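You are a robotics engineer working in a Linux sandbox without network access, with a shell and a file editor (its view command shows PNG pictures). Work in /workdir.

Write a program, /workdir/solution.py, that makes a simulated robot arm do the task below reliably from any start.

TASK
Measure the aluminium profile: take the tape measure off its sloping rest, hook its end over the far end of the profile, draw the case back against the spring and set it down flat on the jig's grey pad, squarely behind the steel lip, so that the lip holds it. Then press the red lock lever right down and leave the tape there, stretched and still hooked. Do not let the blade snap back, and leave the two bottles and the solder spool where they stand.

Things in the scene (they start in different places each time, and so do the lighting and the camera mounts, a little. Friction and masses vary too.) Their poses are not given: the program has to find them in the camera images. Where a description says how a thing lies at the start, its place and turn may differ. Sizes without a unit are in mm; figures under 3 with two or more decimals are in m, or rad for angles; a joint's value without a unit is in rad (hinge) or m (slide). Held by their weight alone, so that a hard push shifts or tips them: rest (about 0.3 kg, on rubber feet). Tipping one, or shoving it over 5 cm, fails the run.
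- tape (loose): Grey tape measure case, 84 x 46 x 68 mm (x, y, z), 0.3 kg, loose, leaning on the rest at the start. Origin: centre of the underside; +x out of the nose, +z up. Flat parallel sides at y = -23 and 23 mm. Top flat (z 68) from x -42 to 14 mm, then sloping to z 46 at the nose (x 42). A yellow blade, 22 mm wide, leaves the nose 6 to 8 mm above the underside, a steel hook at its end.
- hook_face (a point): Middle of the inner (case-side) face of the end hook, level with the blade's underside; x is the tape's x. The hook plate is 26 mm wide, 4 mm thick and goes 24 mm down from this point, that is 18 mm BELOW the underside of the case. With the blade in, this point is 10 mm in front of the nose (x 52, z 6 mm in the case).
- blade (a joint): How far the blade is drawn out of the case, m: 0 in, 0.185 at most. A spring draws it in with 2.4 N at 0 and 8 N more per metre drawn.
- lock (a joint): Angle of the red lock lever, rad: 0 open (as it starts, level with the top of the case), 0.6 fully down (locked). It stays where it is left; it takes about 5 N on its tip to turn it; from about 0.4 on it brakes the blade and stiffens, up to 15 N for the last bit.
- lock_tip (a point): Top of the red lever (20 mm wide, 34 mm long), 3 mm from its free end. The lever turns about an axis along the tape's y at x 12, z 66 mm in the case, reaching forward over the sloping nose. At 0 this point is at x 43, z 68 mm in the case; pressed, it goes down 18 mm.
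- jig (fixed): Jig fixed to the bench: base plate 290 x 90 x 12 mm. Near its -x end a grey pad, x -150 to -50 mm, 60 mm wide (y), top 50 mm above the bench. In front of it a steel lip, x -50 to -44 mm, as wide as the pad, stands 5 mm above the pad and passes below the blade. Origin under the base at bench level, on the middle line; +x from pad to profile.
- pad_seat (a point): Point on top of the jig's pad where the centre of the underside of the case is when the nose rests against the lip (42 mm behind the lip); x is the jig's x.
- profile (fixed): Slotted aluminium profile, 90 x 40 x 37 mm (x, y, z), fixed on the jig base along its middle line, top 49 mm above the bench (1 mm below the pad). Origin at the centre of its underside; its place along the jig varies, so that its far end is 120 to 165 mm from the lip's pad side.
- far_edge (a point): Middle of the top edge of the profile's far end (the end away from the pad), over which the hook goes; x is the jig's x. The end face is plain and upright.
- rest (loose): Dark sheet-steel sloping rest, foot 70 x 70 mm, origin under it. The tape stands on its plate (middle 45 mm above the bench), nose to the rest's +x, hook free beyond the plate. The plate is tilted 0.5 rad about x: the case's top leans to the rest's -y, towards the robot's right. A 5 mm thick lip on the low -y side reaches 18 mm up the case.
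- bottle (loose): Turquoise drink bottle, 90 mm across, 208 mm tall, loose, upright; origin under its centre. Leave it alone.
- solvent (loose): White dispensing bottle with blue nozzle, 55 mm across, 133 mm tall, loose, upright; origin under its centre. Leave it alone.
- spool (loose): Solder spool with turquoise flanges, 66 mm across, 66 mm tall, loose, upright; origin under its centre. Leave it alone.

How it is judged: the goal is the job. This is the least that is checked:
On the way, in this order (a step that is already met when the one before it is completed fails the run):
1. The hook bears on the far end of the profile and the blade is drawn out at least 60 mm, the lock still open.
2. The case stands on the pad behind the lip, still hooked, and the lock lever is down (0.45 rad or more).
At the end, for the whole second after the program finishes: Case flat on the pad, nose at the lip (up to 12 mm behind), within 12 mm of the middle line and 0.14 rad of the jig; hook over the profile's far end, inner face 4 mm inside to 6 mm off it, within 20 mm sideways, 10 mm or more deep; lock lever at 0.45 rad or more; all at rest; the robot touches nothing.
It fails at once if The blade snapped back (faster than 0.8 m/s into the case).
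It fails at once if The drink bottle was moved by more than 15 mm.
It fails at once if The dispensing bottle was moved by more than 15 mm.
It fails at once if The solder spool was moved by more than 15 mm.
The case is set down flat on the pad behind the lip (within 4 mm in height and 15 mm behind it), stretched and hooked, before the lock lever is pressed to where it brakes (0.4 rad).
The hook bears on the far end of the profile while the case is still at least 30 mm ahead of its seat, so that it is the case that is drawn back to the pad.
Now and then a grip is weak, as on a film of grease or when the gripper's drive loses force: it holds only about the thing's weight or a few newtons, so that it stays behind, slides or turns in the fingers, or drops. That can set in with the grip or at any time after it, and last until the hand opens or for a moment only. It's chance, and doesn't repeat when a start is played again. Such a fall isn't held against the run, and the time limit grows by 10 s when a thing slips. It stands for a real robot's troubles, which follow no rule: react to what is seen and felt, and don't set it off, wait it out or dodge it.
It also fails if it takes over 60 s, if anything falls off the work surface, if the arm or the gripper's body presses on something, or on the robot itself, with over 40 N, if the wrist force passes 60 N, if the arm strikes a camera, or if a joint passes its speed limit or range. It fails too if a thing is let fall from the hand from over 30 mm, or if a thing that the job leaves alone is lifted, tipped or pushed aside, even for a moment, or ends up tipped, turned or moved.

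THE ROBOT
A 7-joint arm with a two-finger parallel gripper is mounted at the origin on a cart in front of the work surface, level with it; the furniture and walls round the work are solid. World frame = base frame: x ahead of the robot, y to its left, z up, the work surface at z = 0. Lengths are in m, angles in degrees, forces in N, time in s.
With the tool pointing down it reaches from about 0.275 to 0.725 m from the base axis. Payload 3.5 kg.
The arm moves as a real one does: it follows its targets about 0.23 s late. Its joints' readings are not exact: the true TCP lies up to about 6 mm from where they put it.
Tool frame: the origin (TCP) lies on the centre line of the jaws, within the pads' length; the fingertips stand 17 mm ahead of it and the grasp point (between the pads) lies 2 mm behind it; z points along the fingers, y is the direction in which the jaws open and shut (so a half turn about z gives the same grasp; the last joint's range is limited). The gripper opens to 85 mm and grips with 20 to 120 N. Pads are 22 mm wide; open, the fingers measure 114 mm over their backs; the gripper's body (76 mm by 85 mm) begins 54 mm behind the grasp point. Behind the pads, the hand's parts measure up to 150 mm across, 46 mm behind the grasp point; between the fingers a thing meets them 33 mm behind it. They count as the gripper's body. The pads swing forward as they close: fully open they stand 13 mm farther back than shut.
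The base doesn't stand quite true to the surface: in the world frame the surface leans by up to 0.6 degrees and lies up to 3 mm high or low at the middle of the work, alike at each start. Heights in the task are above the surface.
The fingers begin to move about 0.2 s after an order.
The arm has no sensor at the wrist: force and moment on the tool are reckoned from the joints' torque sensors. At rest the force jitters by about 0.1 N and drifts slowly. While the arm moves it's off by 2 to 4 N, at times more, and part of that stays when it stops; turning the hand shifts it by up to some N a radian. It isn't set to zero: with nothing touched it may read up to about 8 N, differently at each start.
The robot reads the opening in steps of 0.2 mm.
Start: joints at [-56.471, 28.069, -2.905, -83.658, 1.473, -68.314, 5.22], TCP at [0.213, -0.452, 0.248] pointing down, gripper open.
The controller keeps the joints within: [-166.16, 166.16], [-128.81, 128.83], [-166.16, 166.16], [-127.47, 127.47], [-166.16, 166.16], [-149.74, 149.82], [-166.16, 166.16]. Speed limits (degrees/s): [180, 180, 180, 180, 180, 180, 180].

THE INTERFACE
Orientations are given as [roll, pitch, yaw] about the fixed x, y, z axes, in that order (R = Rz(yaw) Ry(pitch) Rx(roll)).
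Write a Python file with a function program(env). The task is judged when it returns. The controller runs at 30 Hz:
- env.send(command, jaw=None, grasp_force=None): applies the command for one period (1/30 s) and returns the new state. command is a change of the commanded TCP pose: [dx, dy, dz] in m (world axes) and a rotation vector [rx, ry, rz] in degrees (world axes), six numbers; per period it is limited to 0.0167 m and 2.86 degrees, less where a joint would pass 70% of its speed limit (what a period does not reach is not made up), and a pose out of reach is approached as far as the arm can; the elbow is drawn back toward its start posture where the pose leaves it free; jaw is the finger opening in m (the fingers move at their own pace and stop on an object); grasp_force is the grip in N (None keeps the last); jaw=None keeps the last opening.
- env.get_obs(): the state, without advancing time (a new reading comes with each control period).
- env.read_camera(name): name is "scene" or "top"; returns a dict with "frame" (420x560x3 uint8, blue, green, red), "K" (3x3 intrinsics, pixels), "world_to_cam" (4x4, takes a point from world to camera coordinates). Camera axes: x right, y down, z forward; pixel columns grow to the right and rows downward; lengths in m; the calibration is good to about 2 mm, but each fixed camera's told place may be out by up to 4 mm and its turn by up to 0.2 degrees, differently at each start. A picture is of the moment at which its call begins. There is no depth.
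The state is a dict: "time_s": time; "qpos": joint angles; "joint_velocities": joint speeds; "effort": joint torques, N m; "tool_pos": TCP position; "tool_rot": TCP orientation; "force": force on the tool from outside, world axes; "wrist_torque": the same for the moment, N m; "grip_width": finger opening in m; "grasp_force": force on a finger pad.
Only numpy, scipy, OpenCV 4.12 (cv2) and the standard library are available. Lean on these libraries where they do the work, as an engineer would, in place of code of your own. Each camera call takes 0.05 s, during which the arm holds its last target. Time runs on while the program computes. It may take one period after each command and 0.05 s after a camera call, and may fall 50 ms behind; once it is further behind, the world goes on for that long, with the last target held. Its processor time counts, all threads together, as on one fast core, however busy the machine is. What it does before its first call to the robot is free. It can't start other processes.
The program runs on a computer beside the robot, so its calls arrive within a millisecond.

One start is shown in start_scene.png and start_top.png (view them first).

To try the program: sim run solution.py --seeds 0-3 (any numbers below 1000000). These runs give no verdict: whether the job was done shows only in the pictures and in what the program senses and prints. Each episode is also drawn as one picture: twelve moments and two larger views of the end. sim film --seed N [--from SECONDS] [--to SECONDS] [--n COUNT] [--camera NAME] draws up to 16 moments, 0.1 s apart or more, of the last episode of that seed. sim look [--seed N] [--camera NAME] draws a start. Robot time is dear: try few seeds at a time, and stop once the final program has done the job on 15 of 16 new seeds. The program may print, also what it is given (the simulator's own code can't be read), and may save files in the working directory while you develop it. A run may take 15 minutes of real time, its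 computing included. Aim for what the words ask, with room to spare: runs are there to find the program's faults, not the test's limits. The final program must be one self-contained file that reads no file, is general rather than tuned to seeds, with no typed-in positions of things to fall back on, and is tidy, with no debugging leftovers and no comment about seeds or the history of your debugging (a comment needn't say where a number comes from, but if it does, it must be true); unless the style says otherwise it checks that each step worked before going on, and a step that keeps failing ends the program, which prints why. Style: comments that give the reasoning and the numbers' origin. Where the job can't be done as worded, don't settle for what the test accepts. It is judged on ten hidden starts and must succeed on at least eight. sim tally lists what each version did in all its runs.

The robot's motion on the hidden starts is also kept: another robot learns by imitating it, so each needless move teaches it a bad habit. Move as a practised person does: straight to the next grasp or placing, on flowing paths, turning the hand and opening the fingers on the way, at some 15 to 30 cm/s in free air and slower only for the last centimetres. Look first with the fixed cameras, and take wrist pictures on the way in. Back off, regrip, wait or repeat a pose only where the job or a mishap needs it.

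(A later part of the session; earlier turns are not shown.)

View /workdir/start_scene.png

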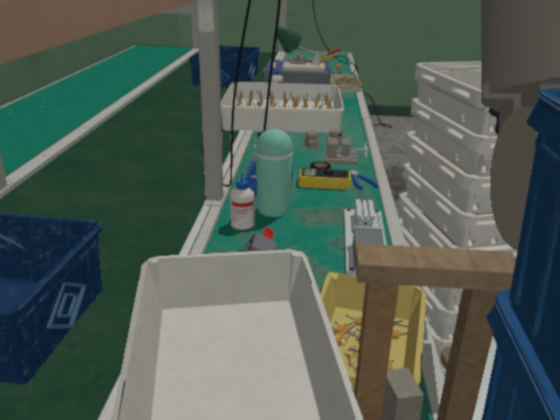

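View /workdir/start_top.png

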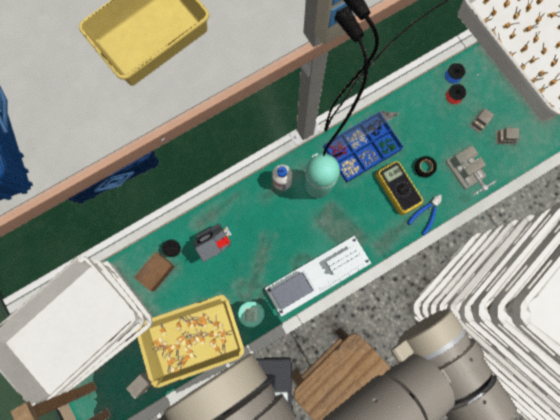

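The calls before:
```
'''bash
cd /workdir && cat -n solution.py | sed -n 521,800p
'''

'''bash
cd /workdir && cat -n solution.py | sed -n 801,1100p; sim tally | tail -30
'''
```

```text
   521	FAST, BRISK, SLOW, FEEL = 0.27, 0.11, 0.03, 0.012     # m/s; the arm is some 5 N/mm stiff, so
   522	                                                      # the lag adds 1 N to a contact per mm/s
   523	TURN = 1.0                                            # rad/s
   524	GRIP = 60.0                                           # N
   525	BUMP = 15.0                                           # N: well above the 2 to 4 N error in motion
   526	
   527	Leg = namedtuple("Leg", "pose speed jaw", defaults=[None])
   528	
   529	
   530	class Arm:
   531	    """Follows smooth paths, stops at a contact and keeps an eye on the grip."""
   532	
   533	    def __init__(self, env):
   534	        self.env = env
   535	        self.obs = env.get_obs()
   536	        self.goal = self.sent = self.hand
   537	        self.bias = np.zeros(6)                        # from the targets sent to the readings
   538	        self.history = deque([(self.time - 1, self.sent)], maxlen=15)
   539	        self.zero = np.array(self.obs["force"], float)  # what the force reads in free air
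   540	        self.stop_force = np.zeros(3)                  # the force at which a move was last cut short
   541	        self.jaw = None
   542	        self.holding = self.weak = False
   543	        self.full_force = GRIP                         # on a pad, when the grip was new
   544	
   545	    @property
   546	    def hand(self):
   547	        return pose(self.obs["tool_pos"], *np.radians(self.obs["tool_rot"]))
   548	
   549	    @property
   550	    def time(self):
   551	        return self.obs["time_s"]
   552	
   553	    @property
   554	    def force(self):
   555	        return self.obs["force"] - self.zero
   556	
   557	    def step(self, goal, free=False):
   558	        """One control period towards the goal; in free air the offsets are learnt as well."""
   559	        change = difference(self.sent, displaced(goal, -self.bias))
   560	        change /= max(1, norm(change[:3]) / 0.016, norm(change[3:]) / 0.048)  # the controller's limits
   561	        self.obs = self.env.send(np.r_[change[:3], np.degrees(change[3:])], jaw=self.jaw, grasp_force=GRIP)
   562	        self.goal, self.sent = goal, displaced(self.sent, change)
   563	        self.history.append((self.time, self.sent))
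   564	        if free:
   565	            times, targets = zip(*self.history)
   566	            errors = np.array([difference(T, self.hand) for T in targets])
   567	            error = np.array([np.interp(self.time - LAG, times, e) for e in errors.T])
   568	            self.bias += 0.06 * (error - self.bias)
   569	            self.zero += np.clip(0.15 * self.force, -0.3, 0.3)
   570	        if self.obs["qpos"][1] > 80:  # from about 90 degrees on, the upper arm meets the bins
   571	            raise Abort("the elbow is dropping towards the bench")
   572	        if self.holding:
   573	            # A sound grip's force stays within a few per cent, whatever the load.
   574	            self.weak |= self.obs["grasp_force"] < 0.87 * self.full_force
   575	            if self.obs["grip_width"] < 35 * MM:
   576	                self.holding = False
   577	                raise Mishap("the tape has left the fingers")
   578	
   579	    def wait(self, seconds):
   580	        for _ in range(round(seconds / TICK)):
   581	            self.step(self.goal)
   582	
   583	    def halt(self):
   584	        """Call the target back to where the hand is, which takes the load off a contact."""
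   585	        # Joint friction leaves some 10 N of it, which a millimetre more takes off.
   586	        self.step(shifted(self.hand, MM * self.force / max(norm(self.force), 5)))
   587	        self.wait(LAG)
   588	
   589	    def move(self, *legs, touch=None, until=lambda: False, settle=0.0):
   590	        """Go through the legs without stopping. Returns False if it was cut short.
   591	
   592	        A bump cuts it short, so does until(), and so does the force `touch` (a vector, N).
   593	        `settle` is time added at the end for the lagging arm to arrive.
   594	        """
   595	        poses, times = [self.goal], [0.0]
   596	        for leg in legs:
   597	            d = difference(poses[-1], leg.pose)
   598	            times.append(times[-1] + max(norm(d[:3]) / leg.speed, norm(d[3:]) / TURN, 1e-3))
   599	            poses.append(leg.pose)
   600	        # Steady speed on each leg, averaged over 0.4 s: soft starts and stops, round corners.
   601	        window = np.hanning(14)[1:-1]
   602	        ticks = np.arange(1, (times[-1] + settle) / TICK + len(window) - 1) * TICK
   603	        moments = np.clip(ticks[:, None] - TICK * np.arange(len(window)), 0, times[-1])
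   604	        poses = np.array(poses)
   605	        places = np.stack([np.interp(moments, times, x) @ window for x in poses[:, :3, 3].T], 1) / window.sum()
   606	        turns = Slerp(times, Rotation.from_matrix(poses[:, :3, :3]))
   607	        clock = np.minimum(moments @ window / window.sum(), times[-1])
   608	        limit = max(2 * BUMP, norm(self.force) + BUMP)
   609	        for t, place, turn in zip(clock, places, turns(clock).as_matrix()):
   610	            leg = legs[min(np.searchsorted(times[1:], t), len(legs) - 1)]
   611	            if leg.jaw is not None:
   612	                self.jaw = leg.jaw
   613	            goal = np.eye(4)
   614	            goal[:3, :3], goal[:3, 3] = turn, place
   615	            way = place - self.goal[:3, 3]
   616	            self.step(goal, free=leg.speed > SLOW)
   617	            touched = touch is not None and self.force @ touch > touch @ touch
   618	            bumped = -self.force @ way > BUMP * norm(way) + 1e-6 or norm(self.force) > limit
   619	            if touched or bumped or until():
   620	                self.stop_force = self.force
   621	                self.halt()
   622	                return False
   623	        return True
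   624	
   625	    def close(self):
   626	        """Grip, and return the width at which the fingers came to rest."""
   627	        self.jaw, self.weak = 0.0, False
   628	        self.wait(0.3)  # the fingers start 0.2 s late
   629	        for _ in range(30):
   630	            before = self.obs["grip_width"]
   631	            self.wait(2 * TICK)
   632	            if before - self.obs["grip_width"] < 0.5 * MM:
   633	                break
   634	        self.holding, self.full_force = True, np.clip(self.obs["grasp_force"], 0.8 * GRIP, GRIP)
   635	        return self.obs["grip_width"]
   636	
   637	    def await_jaw(self, tolerance):
   638	        for _ in range(30):
   639	            if abs(self.obs["grip_width"] - self.jaw) < tolerance:
   640	                break
   641	            self.wait(TICK)
   642	
   643	    def open(self, width):
   644	        self.jaw, self.holding = width, False
   645	        self.await_jaw(12 * MM)
   646	
   647	
   648	# ------------------------------------------------------------------------------ planning
   649	
   650	def hand_points(width):
   651	    """Points on the outside of the hand and wrist (tool frame) at an opening, by the task's sizes."""
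   652	    half = width / 2 / MM
   653	    z = np.arange(17, -91, -12)
   654	    fingers = np.interp(-z, [-17, 20, 48, 75], [half + 14, half + 15, half + 33, max(half + 33, 67)])
   655	    depth = np.interp(-z, [20, 48], [11, 18])
   656	    points = [np.c_[a * depth, b * fingers, z] for a in (-1, 0, 1) for b in (-1, 1)]
   657	    around = np.arange(12) * np.pi / 6
   658	    for back, radius in [(b, 45) for b in range(56, 220, 20)] + [(b, 75) for b in range(230, 350, 30)]:
   659	        points.append(np.c_[radius * np.cos(around), radius * np.sin(around), np.full(12, -back)])
   660	    return MM * np.vstack(points)
   661	
   662	
   663	HOLDING = hand_points(CASE_WIDTH)
   664	
   665	
   666	def clearance(points, obstacles):
   667	    """Least distance from the points to the bottles and the spool."""
   668	    gaps = []
   669	    for centre, radius, height, rounding in obstacles:
   670	        out = norm(points[:, :2] - centre, axis=1) - radius + rounding
   671	        over = points[:, 2] - height + rounding
   672	        gaps.append((np.hypot(out.clip(0), over.clip(0)) + np.maximum(out, over).clip(max=0)).min() - rounding)
   673	    return min(gaps)
   674	
   675	
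   676	def wrist_angle(hand):
   677	    """How far the hand is turned from facing away from the base; the last joint allows 2.9."""
   678	    x, y = hand[:2, 3]
   679	    return np.angle(complex(hand[0, 0] - hand[1, 1], hand[1, 0] + hand[0, 1]) / complex(x, y))
   680	
   681	
   682	def route(start, end, points, obstacles):
   683	    """Free-air legs from start to end: straight if that leaves 25 mm, else the least detour that does."""
   684	    def room(*poses):
   685	        along = [between(A, B, s) for A, B in zip(poses, poses[1:]) for s in np.linspace(0, 1, 14)]
   686	        return clearance(np.vstack([apply(T, points) for T in along]), obstacles)
   687	
   688	    wanted = min([25 * MM] + [clearance(apply(T, points), obstacles) - 2 * MM for T in (start, end)])
   689	    middle = between(start, end, 0.5)
   690	    if abs(wrist_angle(start) - wrist_angle(end)) > 2.4:  # the short way round may cross the last joint's limit
   691	        bearing = np.arctan2(middle[1, 3], middle[0, 3])
   692	        middle = pose(middle[:3, 3], roll=np.pi, yaw=bearing + (wrist_angle(start) + wrist_angle(end)) / 2)
   693	    side = np.cross(UP, end[:3, 3] - start[:3, 3])
   694	    side /= norm(side) + 1e-9
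   695	    detours = product(np.arange(-5, 6) * 0.03, (0, 0.06, 0.12))
   696	    for across, rise in sorted(detours, key=lambda d: d[0] ** 2 + 4 * d[1] ** 2):
   697	        via = shifted(middle, across * side + rise * UP)
   698	        if room(start, via, end) >= wanted:
   699	            return [Leg(via, FAST), Leg(end, FAST)]
   700	    raise Abort("there is no way past the bottles")
   701	
   702	
   703	def side_grip(lean):
   704	    """The tool in the tape's frame, gripping the sides and leaning towards the tail by `lean`.
   705	
   706	    It aims at the middle of the case, so the weight has no lever, and goes in until the case
   707	    is 30 mm behind the grasp point (it would meet the linkages at 33 and the body at 54).
   708	    """
   709	    tool = pose(CASE_MIDDLE, pitch=-lean) @ pose(roll=np.pi)
   710	    x, _, z = apply(inv(tool), TAPE_POINTS).T
   711	    return tool @ pose([0, 0, min(z[np.abs(x) < 21 * MM].min() + 32 * MM, z.min() + 50 * MM)])
   712	
   713	
   714	def like(hand, other):
   715	    """The hand's pose or its half turn, whichever is nearer to the other."""
   716	    return hand if hand[:3, 1] @ other[:3, 1] > 0 else hand @ HALF_TURN
   717	
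   718	
   719	# ------------------------------------------------------------------------------- the job
   720	
   721	LEAN = 0.35            # leaning back, the hand leaves the lever and the blade in the top camera's view
   722	OPENING = 74 * MM      # 14 mm on each side of the case, for the errors of camera and arm
   723	CARRY_HEIGHT = 0.1     # of the case's underside: the hook passes 16 mm over the spool, 27 over the lip
   724	OVERSHOOT = 12 * MM    # the hook is let down this far beyond the profile's end
   725	# The hook reaches only 18 mm below the case: 14 go to its hold and 4 to the case's clearance
   726	# over the profile. Drawn with the nose a little down, the case then climbs to clear the lip.
   727	CLEARANCE, DRAW_PITCH = 4 * MM, 0.05
   728	LIP_GAP = 7 * MM       # the nose is let down this far behind the lip
   729	TOUCH = 7.0            # N
   730	TRIES = 3
   731	# In front of the case the fingertips meet something firm 11 mm below its top, so the lever is
   732	# pressed 17 mm from its axis, where 11.6 mm of travel turn it all the way. There it takes
   733	# about 18 N to bring it to its stop; the arm's lag adds up to 10 N to the force asked for.
   734	PRESS_X, PRESS_FORCE, PRESS_LEAN = 29 * MM, 24.0, 0.45
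   735	
   736	
   737	class Job:
   738	    def __init__(self, env):
   739	        self.env = env
   740	        self.first = View(env.read_camera("top"))
   741	        scene = env.read_camera("scene")
   742	        self.jig = find_jig(self.first)
   743	        self.on_rest = find_tape_on_rest(self.first)
   744	        self.nudge = {"top": (0, 0), "scene": scene_nudge(scene, self.jig, self.on_rest)}
   745	        self.far_end = find_far_end(self.first, View(scene, self.nudge["scene"]), self.jig)
   746	        self.obstacles = find_obstacles(self.first)
   747	        self.tape = self.on_rest        # where it last stood
   748	        self.grip = side_grip(LEAN)     # the tool in the tape's frame
   749	        self.hooked = False             # whether it was found standing with its hook in place
   750	        self.overshoot = OVERSHOOT
   751	        self.roll = self.choose_roll()  # of the tape, while it is hooked and drawn
   752	        self.arm = Arm(env)
   753	        self.home = self.arm.hand
   754	
   755	    def run(self):
   756	        for attempt in range(TRIES + 2):
   757	            try:
   758	                if attempt:
   759	                    self.search()
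   760	                if not (self.hooked and self.is_seated(self.tape)):
   761	                    self.pick()
   762	                    if not self.hooked:
   763	                        self.carry()
   764	                        self.hook()
   765	                    self.draw()
   766	                    self.seat()
   767	                return self.lock()
   768	            except Mishap as what:
   769	                print(f"Mishap: {what}.")
   770	        raise Abort("too many mishaps")
   771	
   772	    # ---- what is seen and felt
   773	
   774	    def view(self, name):
   775	        shade = [(solid, self.arm.hand @ T) for solid, T in HAND_SHADE]
   776	        return View(self.env.read_camera(name), self.nudge[name], shade, [REAR_EDGE, LEVER_END] if name == "scene" else [REAR_EDGE])
   777	
   778	    @property
   779	    def held(self):
   780	        """Pose of the held tape."""
   781	        return self.arm.hand @ inv(self.grip)
   782	
   783	    def nose(self, tape=None):
   784	        """The lower edge of the tape's nose, in the jig's frame."""
   785	        return apply(inv(self.jig) @ (self.held if tape is None else tape), [NOSE_X, 0, 0])
   786	
   787	    def is_seated(self, tape):
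   788	        """Within half of what the task allows."""
   789	        x, y, _ = self.nose(tape)
   790	        return abs(x - LIP_X) < 6 * MM and abs(y) < 6 * MM and norm(difference(self.jig, tape)[3:]) < 0.07
   791	
   792	    def update_grip(self, tape):
   793	        """Take note of where the held tape was seen. Returns whether it has slipped."""
   794	        if tape is None:
   795	            return True
   796	        change = difference(np.eye(4), inv(self.held) @ tape)
   797	        self.grip = inv(tape) @ self.arm.hand
   798	        # Less than this can be the arm's own error, which changes as the hand turns.
   799	        return norm(change[[0, 2]]) > 11 * MM or norm(change[3:]) > 0.1
   800
```

```text
   801	    def look_in_hand(self):
   802	        return self.update_grip(find_tape_in_hand([self.view("scene"), self.view("top")], self.held))
   803	
   804	    def felt_height(self, z):
   805	        """Correct the grip so that the nose is at the height at which it was just felt."""
   806	        self.grip = inv(shifted(self.held, (z - self.nose()[2]) * UP)) @ self.arm.hand
   807	
   808	    def floor(self, points):
   809	        """Height of the bench or the jig under each point."""
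   810	        x, y, _ = apply(inv(self.jig), points).T / MM
   811	        end = self.far_end / MM
   812	        blocks = [(-160, 130, 45, 12), (-150, -50, 30, 50), (end - 90, end, 20, 49)]
   813	        heights = MM * np.array([z * ((x > x0) & (x < x1) & (np.abs(y) < w)) for x0, x1, w, z in blocks])
   814	        return heights.max(0)
   815	
   816	    # ---- where the hand has to be
   817	
   818	    def holding_at(self, nose_x, z, pitch=0.0, roll=0.0):
   819	        """Tool pose that puts the lower edge of the nose at (nose_x, 0, z) in the jig."""
   820	        return self.jig @ pose([nose_x, 0, z], roll, pitch) @ pose([-NOSE_X, 0, 0]) @ self.grip
   821	
   822	    @property
   823	    def hook_x(self):
   824	        """Where the nose is when the hook is let down."""
   825	        return self.far_end + self.overshoot - (HOOK_FACE[0] - NOSE_X)
   826	
   827	    @property
   828	    def contact_z(self):
   829	        """Height of the nose on the profile; rolled, the case touches at the profile's edge."""
   830	        return PROFILE_TOP + 20 * MM * abs(self.roll)
   831	
   832	    def on_draw_line(self, nose_x, height=CLEARANCE):
   833	        """Tool pose on the line along which the blade comes out without the hook moving."""
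   834	        z = self.contact_z + height + (self.far_end - nose_x) * np.tan(DRAW_PITCH)
   835	        return self.holding_at(nose_x, z, DRAW_PITCH, self.roll)
   836	
   837	    def choose_roll(self):
   838	        """Where a bottle stands close to the jig, the hand leans away from it until it has 18 mm."""
   839	        def room(roll):
   840	            poses = [self.holding_at(x, PROFILE_TOP + CLEARANCE, DRAW_PITCH, roll)
   841	                     for x in np.linspace(LIP_X, self.far_end, 12)]
   842	            return min(clearance(np.vstack([apply(T, HOLDING) for T in poses]), self.obstacles), 18 * MM)
   843	
   844	        return max((0.0, 0.04, -0.04, 0.08, -0.08, 0.12, -0.12), key=room)
   845	
   846	    def choose_grip(self):
   847	        """The usual grip if the open hand has 8 mm of room there, else the nearest or roomiest one."""
   848	        things = list(self.obstacles)
   849	        if norm(difference(self.tape, self.on_rest)[:3]) > 35 * MM:  # the empty rest is in the way too
   850	            things.append(Obstacle(self.on_rest[:2, 3], 42 * MM, 62 * MM, 0.0))
   851	
   852	        def room(grip):
   853	            points = apply(self.tape @ grip, hand_points(OPENING))
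   854	            return min(clearance(points, things), np.min(points[:, 2] - self.floor(points)), 8 * MM)
   855	
   856	        # With the hand more than about 0.8 rad off upright, the elbow drops towards the bench.
   857	        grips = [side_grip(share * LEAN) for share in (1, 0.75, 1.5, 0.5, 2, 0)]
   858	        grips = [grip for grip in grips if -(self.tape @ grip)[2, 2] > np.cos(0.8)]
   859	        if not grips:
   860	            raise Abort("the tape has fallen over, and its sides cannot be reached")
   861	        grip = max(grips, key=room)
   862	        if room(grip) < -3 * MM:  # the hand's model is a little larger than the hand
   863	            raise Abort("there is no room for the hand round the tape")
   864	        return grip if abs(wrist_angle(self.tape @ grip)) < 2.4 else grip @ HALF_TURN
   865	
   866	    # ---- the steps
   867	
   868	    def close_on_case(self):
   869	        if abs(self.arm.close() - CASE_WIDTH) > 4 * MM:
   870	            raise Mishap("the fingers did not close squarely on the case")
   871	
   872	    def pick(self):
   873	        """Come in along the fingers, slowing down as they pass round the case, and grip it."""
   874	        arm = self.arm
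   875	        self.grip = self.choose_grip()
   876	        grasp = self.tape @ self.grip
   877	        before, around, almost = (grasp @ pose([0, 0, -back * MM]) for back in (65, 35, 12))
   878	        before[2, 3] = max(before[2, 3], 0.11)  # the fingers pass over the jig and the spool
   879	        arm.jaw = OPENING
   880	        if not arm.move(*route(arm.goal, before, hand_points(OPENING), self.obstacles),
   881	                        Leg(around, BRISK), Leg(almost, 2.5 * SLOW), Leg(grasp, 1.5 * SLOW)):
   882	            raise Mishap("the hand met something on its way to the tape")
   883	        self.close_on_case()
   884	
   885	    def carry(self):
   886	        """Straight up, which frees the case from the rest's lip, and on to above the profile's end."""
   887	        arm = self.arm
   888	        grasp = arm.goal
   889	        lowest = apply(grasp @ inv(self.grip), TAPE_POINTS)[:, 2].min()
   890	        lifted = shifted(grasp, max(70 * MM - lowest, 10 * MM) * UP)  # all of it above the jig and the spool
   891	        above = self.holding_at(self.hook_x, CARRY_HEIGHT, DRAW_PITCH, self.roll)
   892	        points = np.vstack([HOLDING, apply(inv(self.grip), TAPE_POINTS)])
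   893	        legs = [Leg(lifted, BRISK)] + route(lifted, above, points, self.obstacles)
   894	
   895	        def weak_at_start():
   896	            return arm.weak and norm(difference(grasp, arm.hand)[:2]) < 6 * MM
   897	
   898	        for _ in range(TRIES):
   899	            if not weak_at_start() and arm.move(*legs, until=weak_at_start, settle=0.15):
   900	                return
   901	            if weak_at_start():
   902	                print("The grip is weak: putting the tape back to grip it afresh.")
   903	                arm.move(Leg(shifted(grasp, 6 * MM * UP), 2 * SLOW), Leg(grasp, SLOW), touch=TOUCH * UP, settle=0.1)
   904	                arm.open(OPENING)
   905	                arm.move(Leg(grasp, SLOW))
   906	                self.close_on_case()
   907	            else:  # the tape hangs low and has met something: go on from higher up
   908	                higher = shifted(arm.goal, 25 * MM * UP)
   909	                legs = [Leg(higher, BRISK)] + route(higher, shifted(above, 20 * MM * UP), points, self.obstacles)
   910	        raise Mishap("the tape could not be carried to the profile")
   911	
   912	    def hook(self):
   913	        """Let the hook down beyond the profile's end until the case is felt on the profile."""
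   914	        arm = self.arm
   915	        too_upright = self.grip[0, 2] < np.sin(0.6 * LEAN)  # the hand would hide the tape from the top camera
   916	        if self.look_in_hand() or arm.weak or too_upright:
   917	            return self.regrip_on_profile()
   918	        for _ in range(TRIES):
   919	            over, near, under = (self.on_draw_line(self.hook_x, h * MM) for h in (24, 5, -14))
   920	            unopposed = arm.move(Leg(over, BRISK), Leg(near, SLOW), Leg(under, FEEL),
   921	                                 touch=TOUCH * UP, until=lambda: arm.weak, settle=LAG)
   922	            if unopposed or arm.weak:  # the case gives way in the fingers
   923	                self.look_in_hand()
   924	                return self.regrip_on_profile()
   925	            if self.nose()[2] < self.contact_z + 9 * MM:
   926	                return self.felt_height(self.contact_z)
   927	            # Stopped about 18 mm early: the hook has come down on the profile, or the tape has slid.
   928	            arm.move(Leg(shifted(arm.goal, 25 * MM * UP), BRISK), settle=0.15)
   929	            if self.look_in_hand():
   930	                return self.regrip_on_profile()
   931	            self.overshoot += OVERSHOOT
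   932	        raise Abort("the hook does not go down over the profile's end")
   933	
   934	    def regrip_on_profile(self):
   935	        """Stand the case on the profile, hook beyond its end and blade in, and grip it afresh."""
   936	        print("The grip is not as it should be: gripping the tape afresh on the profile.")
   937	        arm = self.arm
   938	        over, near, under = (self.holding_at(self.hook_x, PROFILE_TOP + h * MM) for h in (24, 6, -14))
   939	        legs = [Leg(shifted(over, 15 * MM * UP), BRISK), Leg(over, BRISK), Leg(near, SLOW), Leg(under, FEEL)]
   940	        arm.move(*[leg for leg in legs[:-1] if leg.pose[2, 3] < arm.goal[2, 3] + 5 * MM], legs[-1],
   941	                 touch=TOUCH * UP, settle=LAG)
   942	        arm.open(OPENING)
   943	        x, y, _ = self.nose()
   944	        self.tape = self.jig @ pose([x - NOSE_X, y, PROFILE_TOP])
   945	        self.grip = like(shifted(side_grip(LEAN), [0, self.grip[1, 3], 0]), self.grip)
   946	        if not arm.move(Leg(self.tape @ self.grip, 2 * SLOW), settle=0.15):
   947	            raise Mishap("the hand met the tape")
   948	        seen = find_tape_from_above(self.view("top"), self.tape)
   949	        if seen is None:
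   950	            raise Mishap("the tape does not stand on the profile")
   951	        if norm(difference(self.tape, seen)[:2]) > 3 * MM:
   952	            arm.move(Leg(seen @ self.grip, 2 * SLOW))
   953	        self.close_on_case()
   954	        self.tape, self.grip = seen, inv(seen) @ arm.hand
   955	
   956	    def draw(self):
   957	        """Draw the case back over the lip; the hook takes hold in the first, slower stretch."""
   958	        arm = self.arm
   959	        end = LIP_X - LIP_GAP
   960	
   961	        def weak_on_the_way():
   962	            return arm.weak and self.nose()[0] > LIP_X + 25 * MM
   963	
   964	        for _ in range(TRIES + 1):
   965	            x = self.nose()[0]
   966	            if not arm.move(Leg(self.on_draw_line(x), SLOW), Leg(self.on_draw_line(max(x - 25 * MM, end)), 2 * SLOW),
   967	                            Leg(self.on_draw_line(end), BRISK), until=weak_on_the_way, settle=0.12):
   968	                self.let_blade_in()
   969	                self.look_in_hand()
   970	                self.regrip_on_profile()
   971	                continue
   972	            top = self.view("top")
   973	            if not blade_shows(top, self.jig, self.far_end):
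   974	                print("The hook has not taken hold: hooking it again.")
   975	                self.overshoot += OVERSHOOT / 2
   976	                self.carry()
   977	                self.hook()
   978	                continue
   979	            if not self.update_grip(find_tape_from_above(top, self.held)) and not arm.weak:
   980	                return
   981	            self.look_in_hand()
   982	            if self.nose()[0] < LIP_X - 2 * MM:
   983	                return
   984	        raise Abort("the case cannot be drawn back to the pad")
   985	
   986	    def let_blade_in(self):
   987	        """Take a slipping case forward again, so that it can be let go without the blade snapping.
   988	
   989	        The hand keeps its height, as lifting it could free the hook, and only yields to what drags.
   990	        """
   991	        arm = self.arm
   992	        self.look_in_hand()
   993	        for _ in range(2 * TRIES):
   994	            way = (self.hook_x - self.nose()[0]) * self.jig[:3, 0]
   995	            if arm.move(Leg(shifted(arm.goal, way + 1.5 * MM * UP), 2 * SLOW), settle=0.15):
   996	                return
   997	        raise Mishap("the case is stuck on the jig")
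   998	
   999	    def seat(self):
  1000	        """Level the case just over the pad, feel forward for the lip, then down for the pad."""
  1001	        arm = self.arm
  1002	        ahead = self.jig[:3, 0]
  1003	        x, z = LIP_X - LIP_GAP, PAD_TOP + 2 * MM
  1004	        for _ in range(TRIES + 1):
  1005	            met = not arm.move(Leg(self.holding_at(x, z + 2 * MM), SLOW), Leg(self.holding_at(x, z), 1.5 * FEEL),
  1006	                               Leg(self.holding_at(LIP_X + 6 * MM, z), 1.5 * FEEL),
  1007	                               until=lambda: arm.force[2] > TOUCH or arm.force @ ahead < -TOUCH, settle=LAG)
  1008	            nose = self.nose()
  1009	            if met and arm.stop_force @ ahead < -0.6 * TOUCH and nose[0] > LIP_X - 5 * MM:
  1010	                break
  1011	            if not met and arm.weak:  # a weak grip gives way at the lip
  1012	                break
  1013	            if not met:               # passed over the lip
  1014	                arm.move(Leg(self.holding_at(x, z), SLOW))
  1015	                z -= 3 * MM
  1016	            elif nose[2] > PAD_TOP + 5 * MM:  # came down on the lip, or the case hangs low
  1017	                x, z = x - 4 * MM, nose[2] - 2 * MM
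  1018	            else:                     # met the pad early
  1019	                x, z = nose[0], nose[2] + MM
  1020	        else:
  1021	            raise Mishap("the lip was not felt")
  1022	        if arm.move(Leg(shifted(arm.goal, -12 * MM * UP), FEEL), touch=TOUCH * UP, settle=LAG) and not arm.weak:
  1023	            raise Mishap("the pad was not felt")
  1024	        self.tape = self.jig @ pose([LIP_X - NOSE_X, self.nose()[1], PAD_TOP])
  1025	        arm.open(64 * MM)
  1026	
  1027	    def lock(self):
  1028	        """Press the lever with the rear edge of the shut fingertips, and make sure of the result."""
  1029	        arm = self.arm
  1030	        # The hand's sideways offset as it held the case puts the shut fingers on its middle.
  1031	        side = self.grip[1, 3]
  1032	
  1033	        def fingertip(x, z):
  1034	            tool = self.tape @ pose([x, side, z], pitch=-PRESS_LEAN) @ pose(roll=np.pi) @ pose(-FINGERTIP)
  1035	            return like(tool, arm.goal)
  1036	
  1037	        over = fingertip(12 * MM, 84 * MM)
  1038	        if norm(difference(arm.goal, over)[:3]) < 0.1:  # the fingers shut once their tips have cleared the case
  1039	            clear = shifted(arm.goal, (over[2, 3] - arm.goal[2, 3] - 15 * MM) * UP)
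  1040	            legs = [Leg(clear, BRISK), Leg(over, BRISK, jaw=0.0)]
  1041	        else:
  1042	            arm.jaw = 0.0
  1043	            legs = route(arm.goal, shifted(over, 30 * MM * UP), HOLDING, self.obstacles) + [Leg(over, BRISK)]
  1044	        if not arm.move(*legs, settle=0.2):
  1045	            raise Mishap("the hand met something over the tape")
  1046	        arm.await_jaw(4 * MM)
  1047	        top = self.view("top")
  1048	        if not blade_shows(top, self.jig, self.far_end):
  1049	            raise Mishap("the tape did not stay behind the lip")
  1050	        error = fingertip_error(top, like(arm.hand, self.tape @ side_grip(LEAN)))
  1051	        x = PRESS_X - error
  1052	        for _ in range(TRIES):
  1053	            arm.move(Leg(fingertip(x, 79 * MM), 2.5 * SLOW), Leg(fingertip(x, 76 * MM), SLOW), touch=3 * UP)
  1054	            travel = self.press()
  1055	            arm.move(Leg(fingertip(x, 80 * MM), BRISK), Leg(fingertip(0.0, 110 * MM), BRISK), settle=0.1)
  1056	            top = self.view("top")
  1057	            if not (lever_shows(top, self.tape) and blade_shows(top, self.jig, self.far_end)):
  1058	                raise Abort("the tape came off its place under the press")
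  1059	            if 9 * MM < travel < 18 * MM and not lever_shows(self.view("scene"), self.tape):
  1060	                print(f"Done: hooked, seated {self.nose(self.tape)[1] / MM:+.0f} mm from the middle line, "
  1061	                      f"lever pressed {travel / MM:.1f} mm to its stop.")
  1062	                return
  1063	            # A short travel means the press was too near the lever's axis, a long one too far from it.
  1064	            x += 4 * MM if travel < 12 * MM else -4 * MM
  1065	        raise Abort("the lock lever does not go down")
  1066	
  1067	    def press(self):
  1068	        """Push down, slower as the force rises, to the lever's stop. Returns the travel under load."""
  1069	        arm = self.arm
  1070	        start, touched = arm.goal[2, 3], None
  1071	        while arm.force[2] < PRESS_FORCE and start - arm.goal[2, 3] < 40 * MM:
  1072	            speed = np.clip(MM * (PRESS_FORCE - arm.force[2]), 5 * MM, 22 * MM)
  1073	            arm.step(shifted(arm.goal, -speed * TICK * UP))
  1074	            if touched is None and arm.force[2] > 3:
  1075	                touched = arm.hand[2, 3]
  1076	        travel = np.inf if touched is None else touched - arm.hand[2, 3]
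  1077	        arm.halt()
  1078	        return travel
  1079	
  1080	    # ---- after a mishap
  1081	
  1082	    def search(self):
  1083	        """Put down whatever is held, clear the top camera's view and find the tape again."""
  1084	        arm = self.arm
  1085	        if arm.holding:
  1086	            arm.holding = False
  1087	            arm.move(Leg(shifted(arm.goal, -0.13 * UP), SLOW), touch=TOUCH * UP)
  1088	        if arm.obs["grip_width"] > 20 * MM:
  1089	            arm.open(OPENING)
  1090	        clear = arm.goal @ pose([0, 0, -50 * MM])
  1091	        clear[2, 3] = max(clear[2, 3], 0.15)
  1092	        if not arm.move(Leg(clear, BRISK), *route(clear, self.home, hand_points(OPENING), self.obstacles), settle=0.1):
  1093	            raise Mishap("the hand met something as it withdrew")
  1094	        top = View(self.env.read_camera("top"))
  1095	        stretched = blade_shows(top, self.jig, self.far_end)
  1096	        body = np.vstack([CASE.points[::2], CASE.corners] + ([] if stretched else [HOOK.corners]))
  1097	        self.tape = find_fallen_tape(top, self.first, self.tape, self.on_rest, self.floor, body)
  1098	        # Standing on the profile's end it may be hooked with the blade too short to show.
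  1099	        x, y, _ = self.nose(self.tape)
  1100	        askew = difference(self.jig, self.tape)[3:]
versions 1-4: 24 runs
version 5, dev.py: 3 runs, on seeds 0-1,9; peak wrist force 45 N, highest fall 9 mm, largest shift of a thing to be left alone 11 mm
version 6, dev.py: 3 runs, on seeds 0-1,9; peak wrist force 37 N, highest fall 2 mm, largest shift of a thing to be left alone 4 mm
version 7, dev.py: 6 runs, on seeds 2-7; peak wrist force 32 N, highest fall 2 mm, largest shift of a thing to be left alone 4 mm
version 8, dev.py: 2 runs, on seeds 3,6; peak wrist force 32 N, highest fall 0 mm, largest shift of a thing to be left alone 2 mm
version 9, dev.py: 1 runs, on seeds 6; peak wrist force 28 N, highest fall 0 mm, largest shift of a thing to be left alone 1 mm
version 10, dev.py: 4 runs, on seeds 8,10-11,19; peak wrist force 60 N, highest fall 0 mm, largest shift of a thing to be left alone 3 mm
version 11, dev.py: 4 runs, on seeds 12-13,15,18; peak wrist force 36 N, highest fall 23 mm, largest shift of a thing to be left alone 25 mm
version 12, dev.py: 4 runs, on seeds 0,14,16-17; peak wrist force 48 N, highest fall 52 mm, largest shift of a thing to be left alone 2 mm
version 13, dev.py: 2 runs, on seeds 0,15; peak wrist force 11 N, highest fall 1 mm, largest shift of a thing to be left alone 1 mm
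version 14, dev.py: 2 runs, on seeds 4,16; peak wrist force 32 N, highest fall 1 mm, largest shift of a thing to be left alone 2 mm
version 15, dev.py: 1 runs, on seeds 13; peak wrist force 2 N, highest fall 0 mm, largest shift of a thing to be left alone 0 mm
version 16, dev.py: 2 runs, on seeds 0,15; peak wrist force 34 N, highest fall 0 mm, largest shift of a thing to be left alone 1 mm
The program as it stands hasn't run.
```

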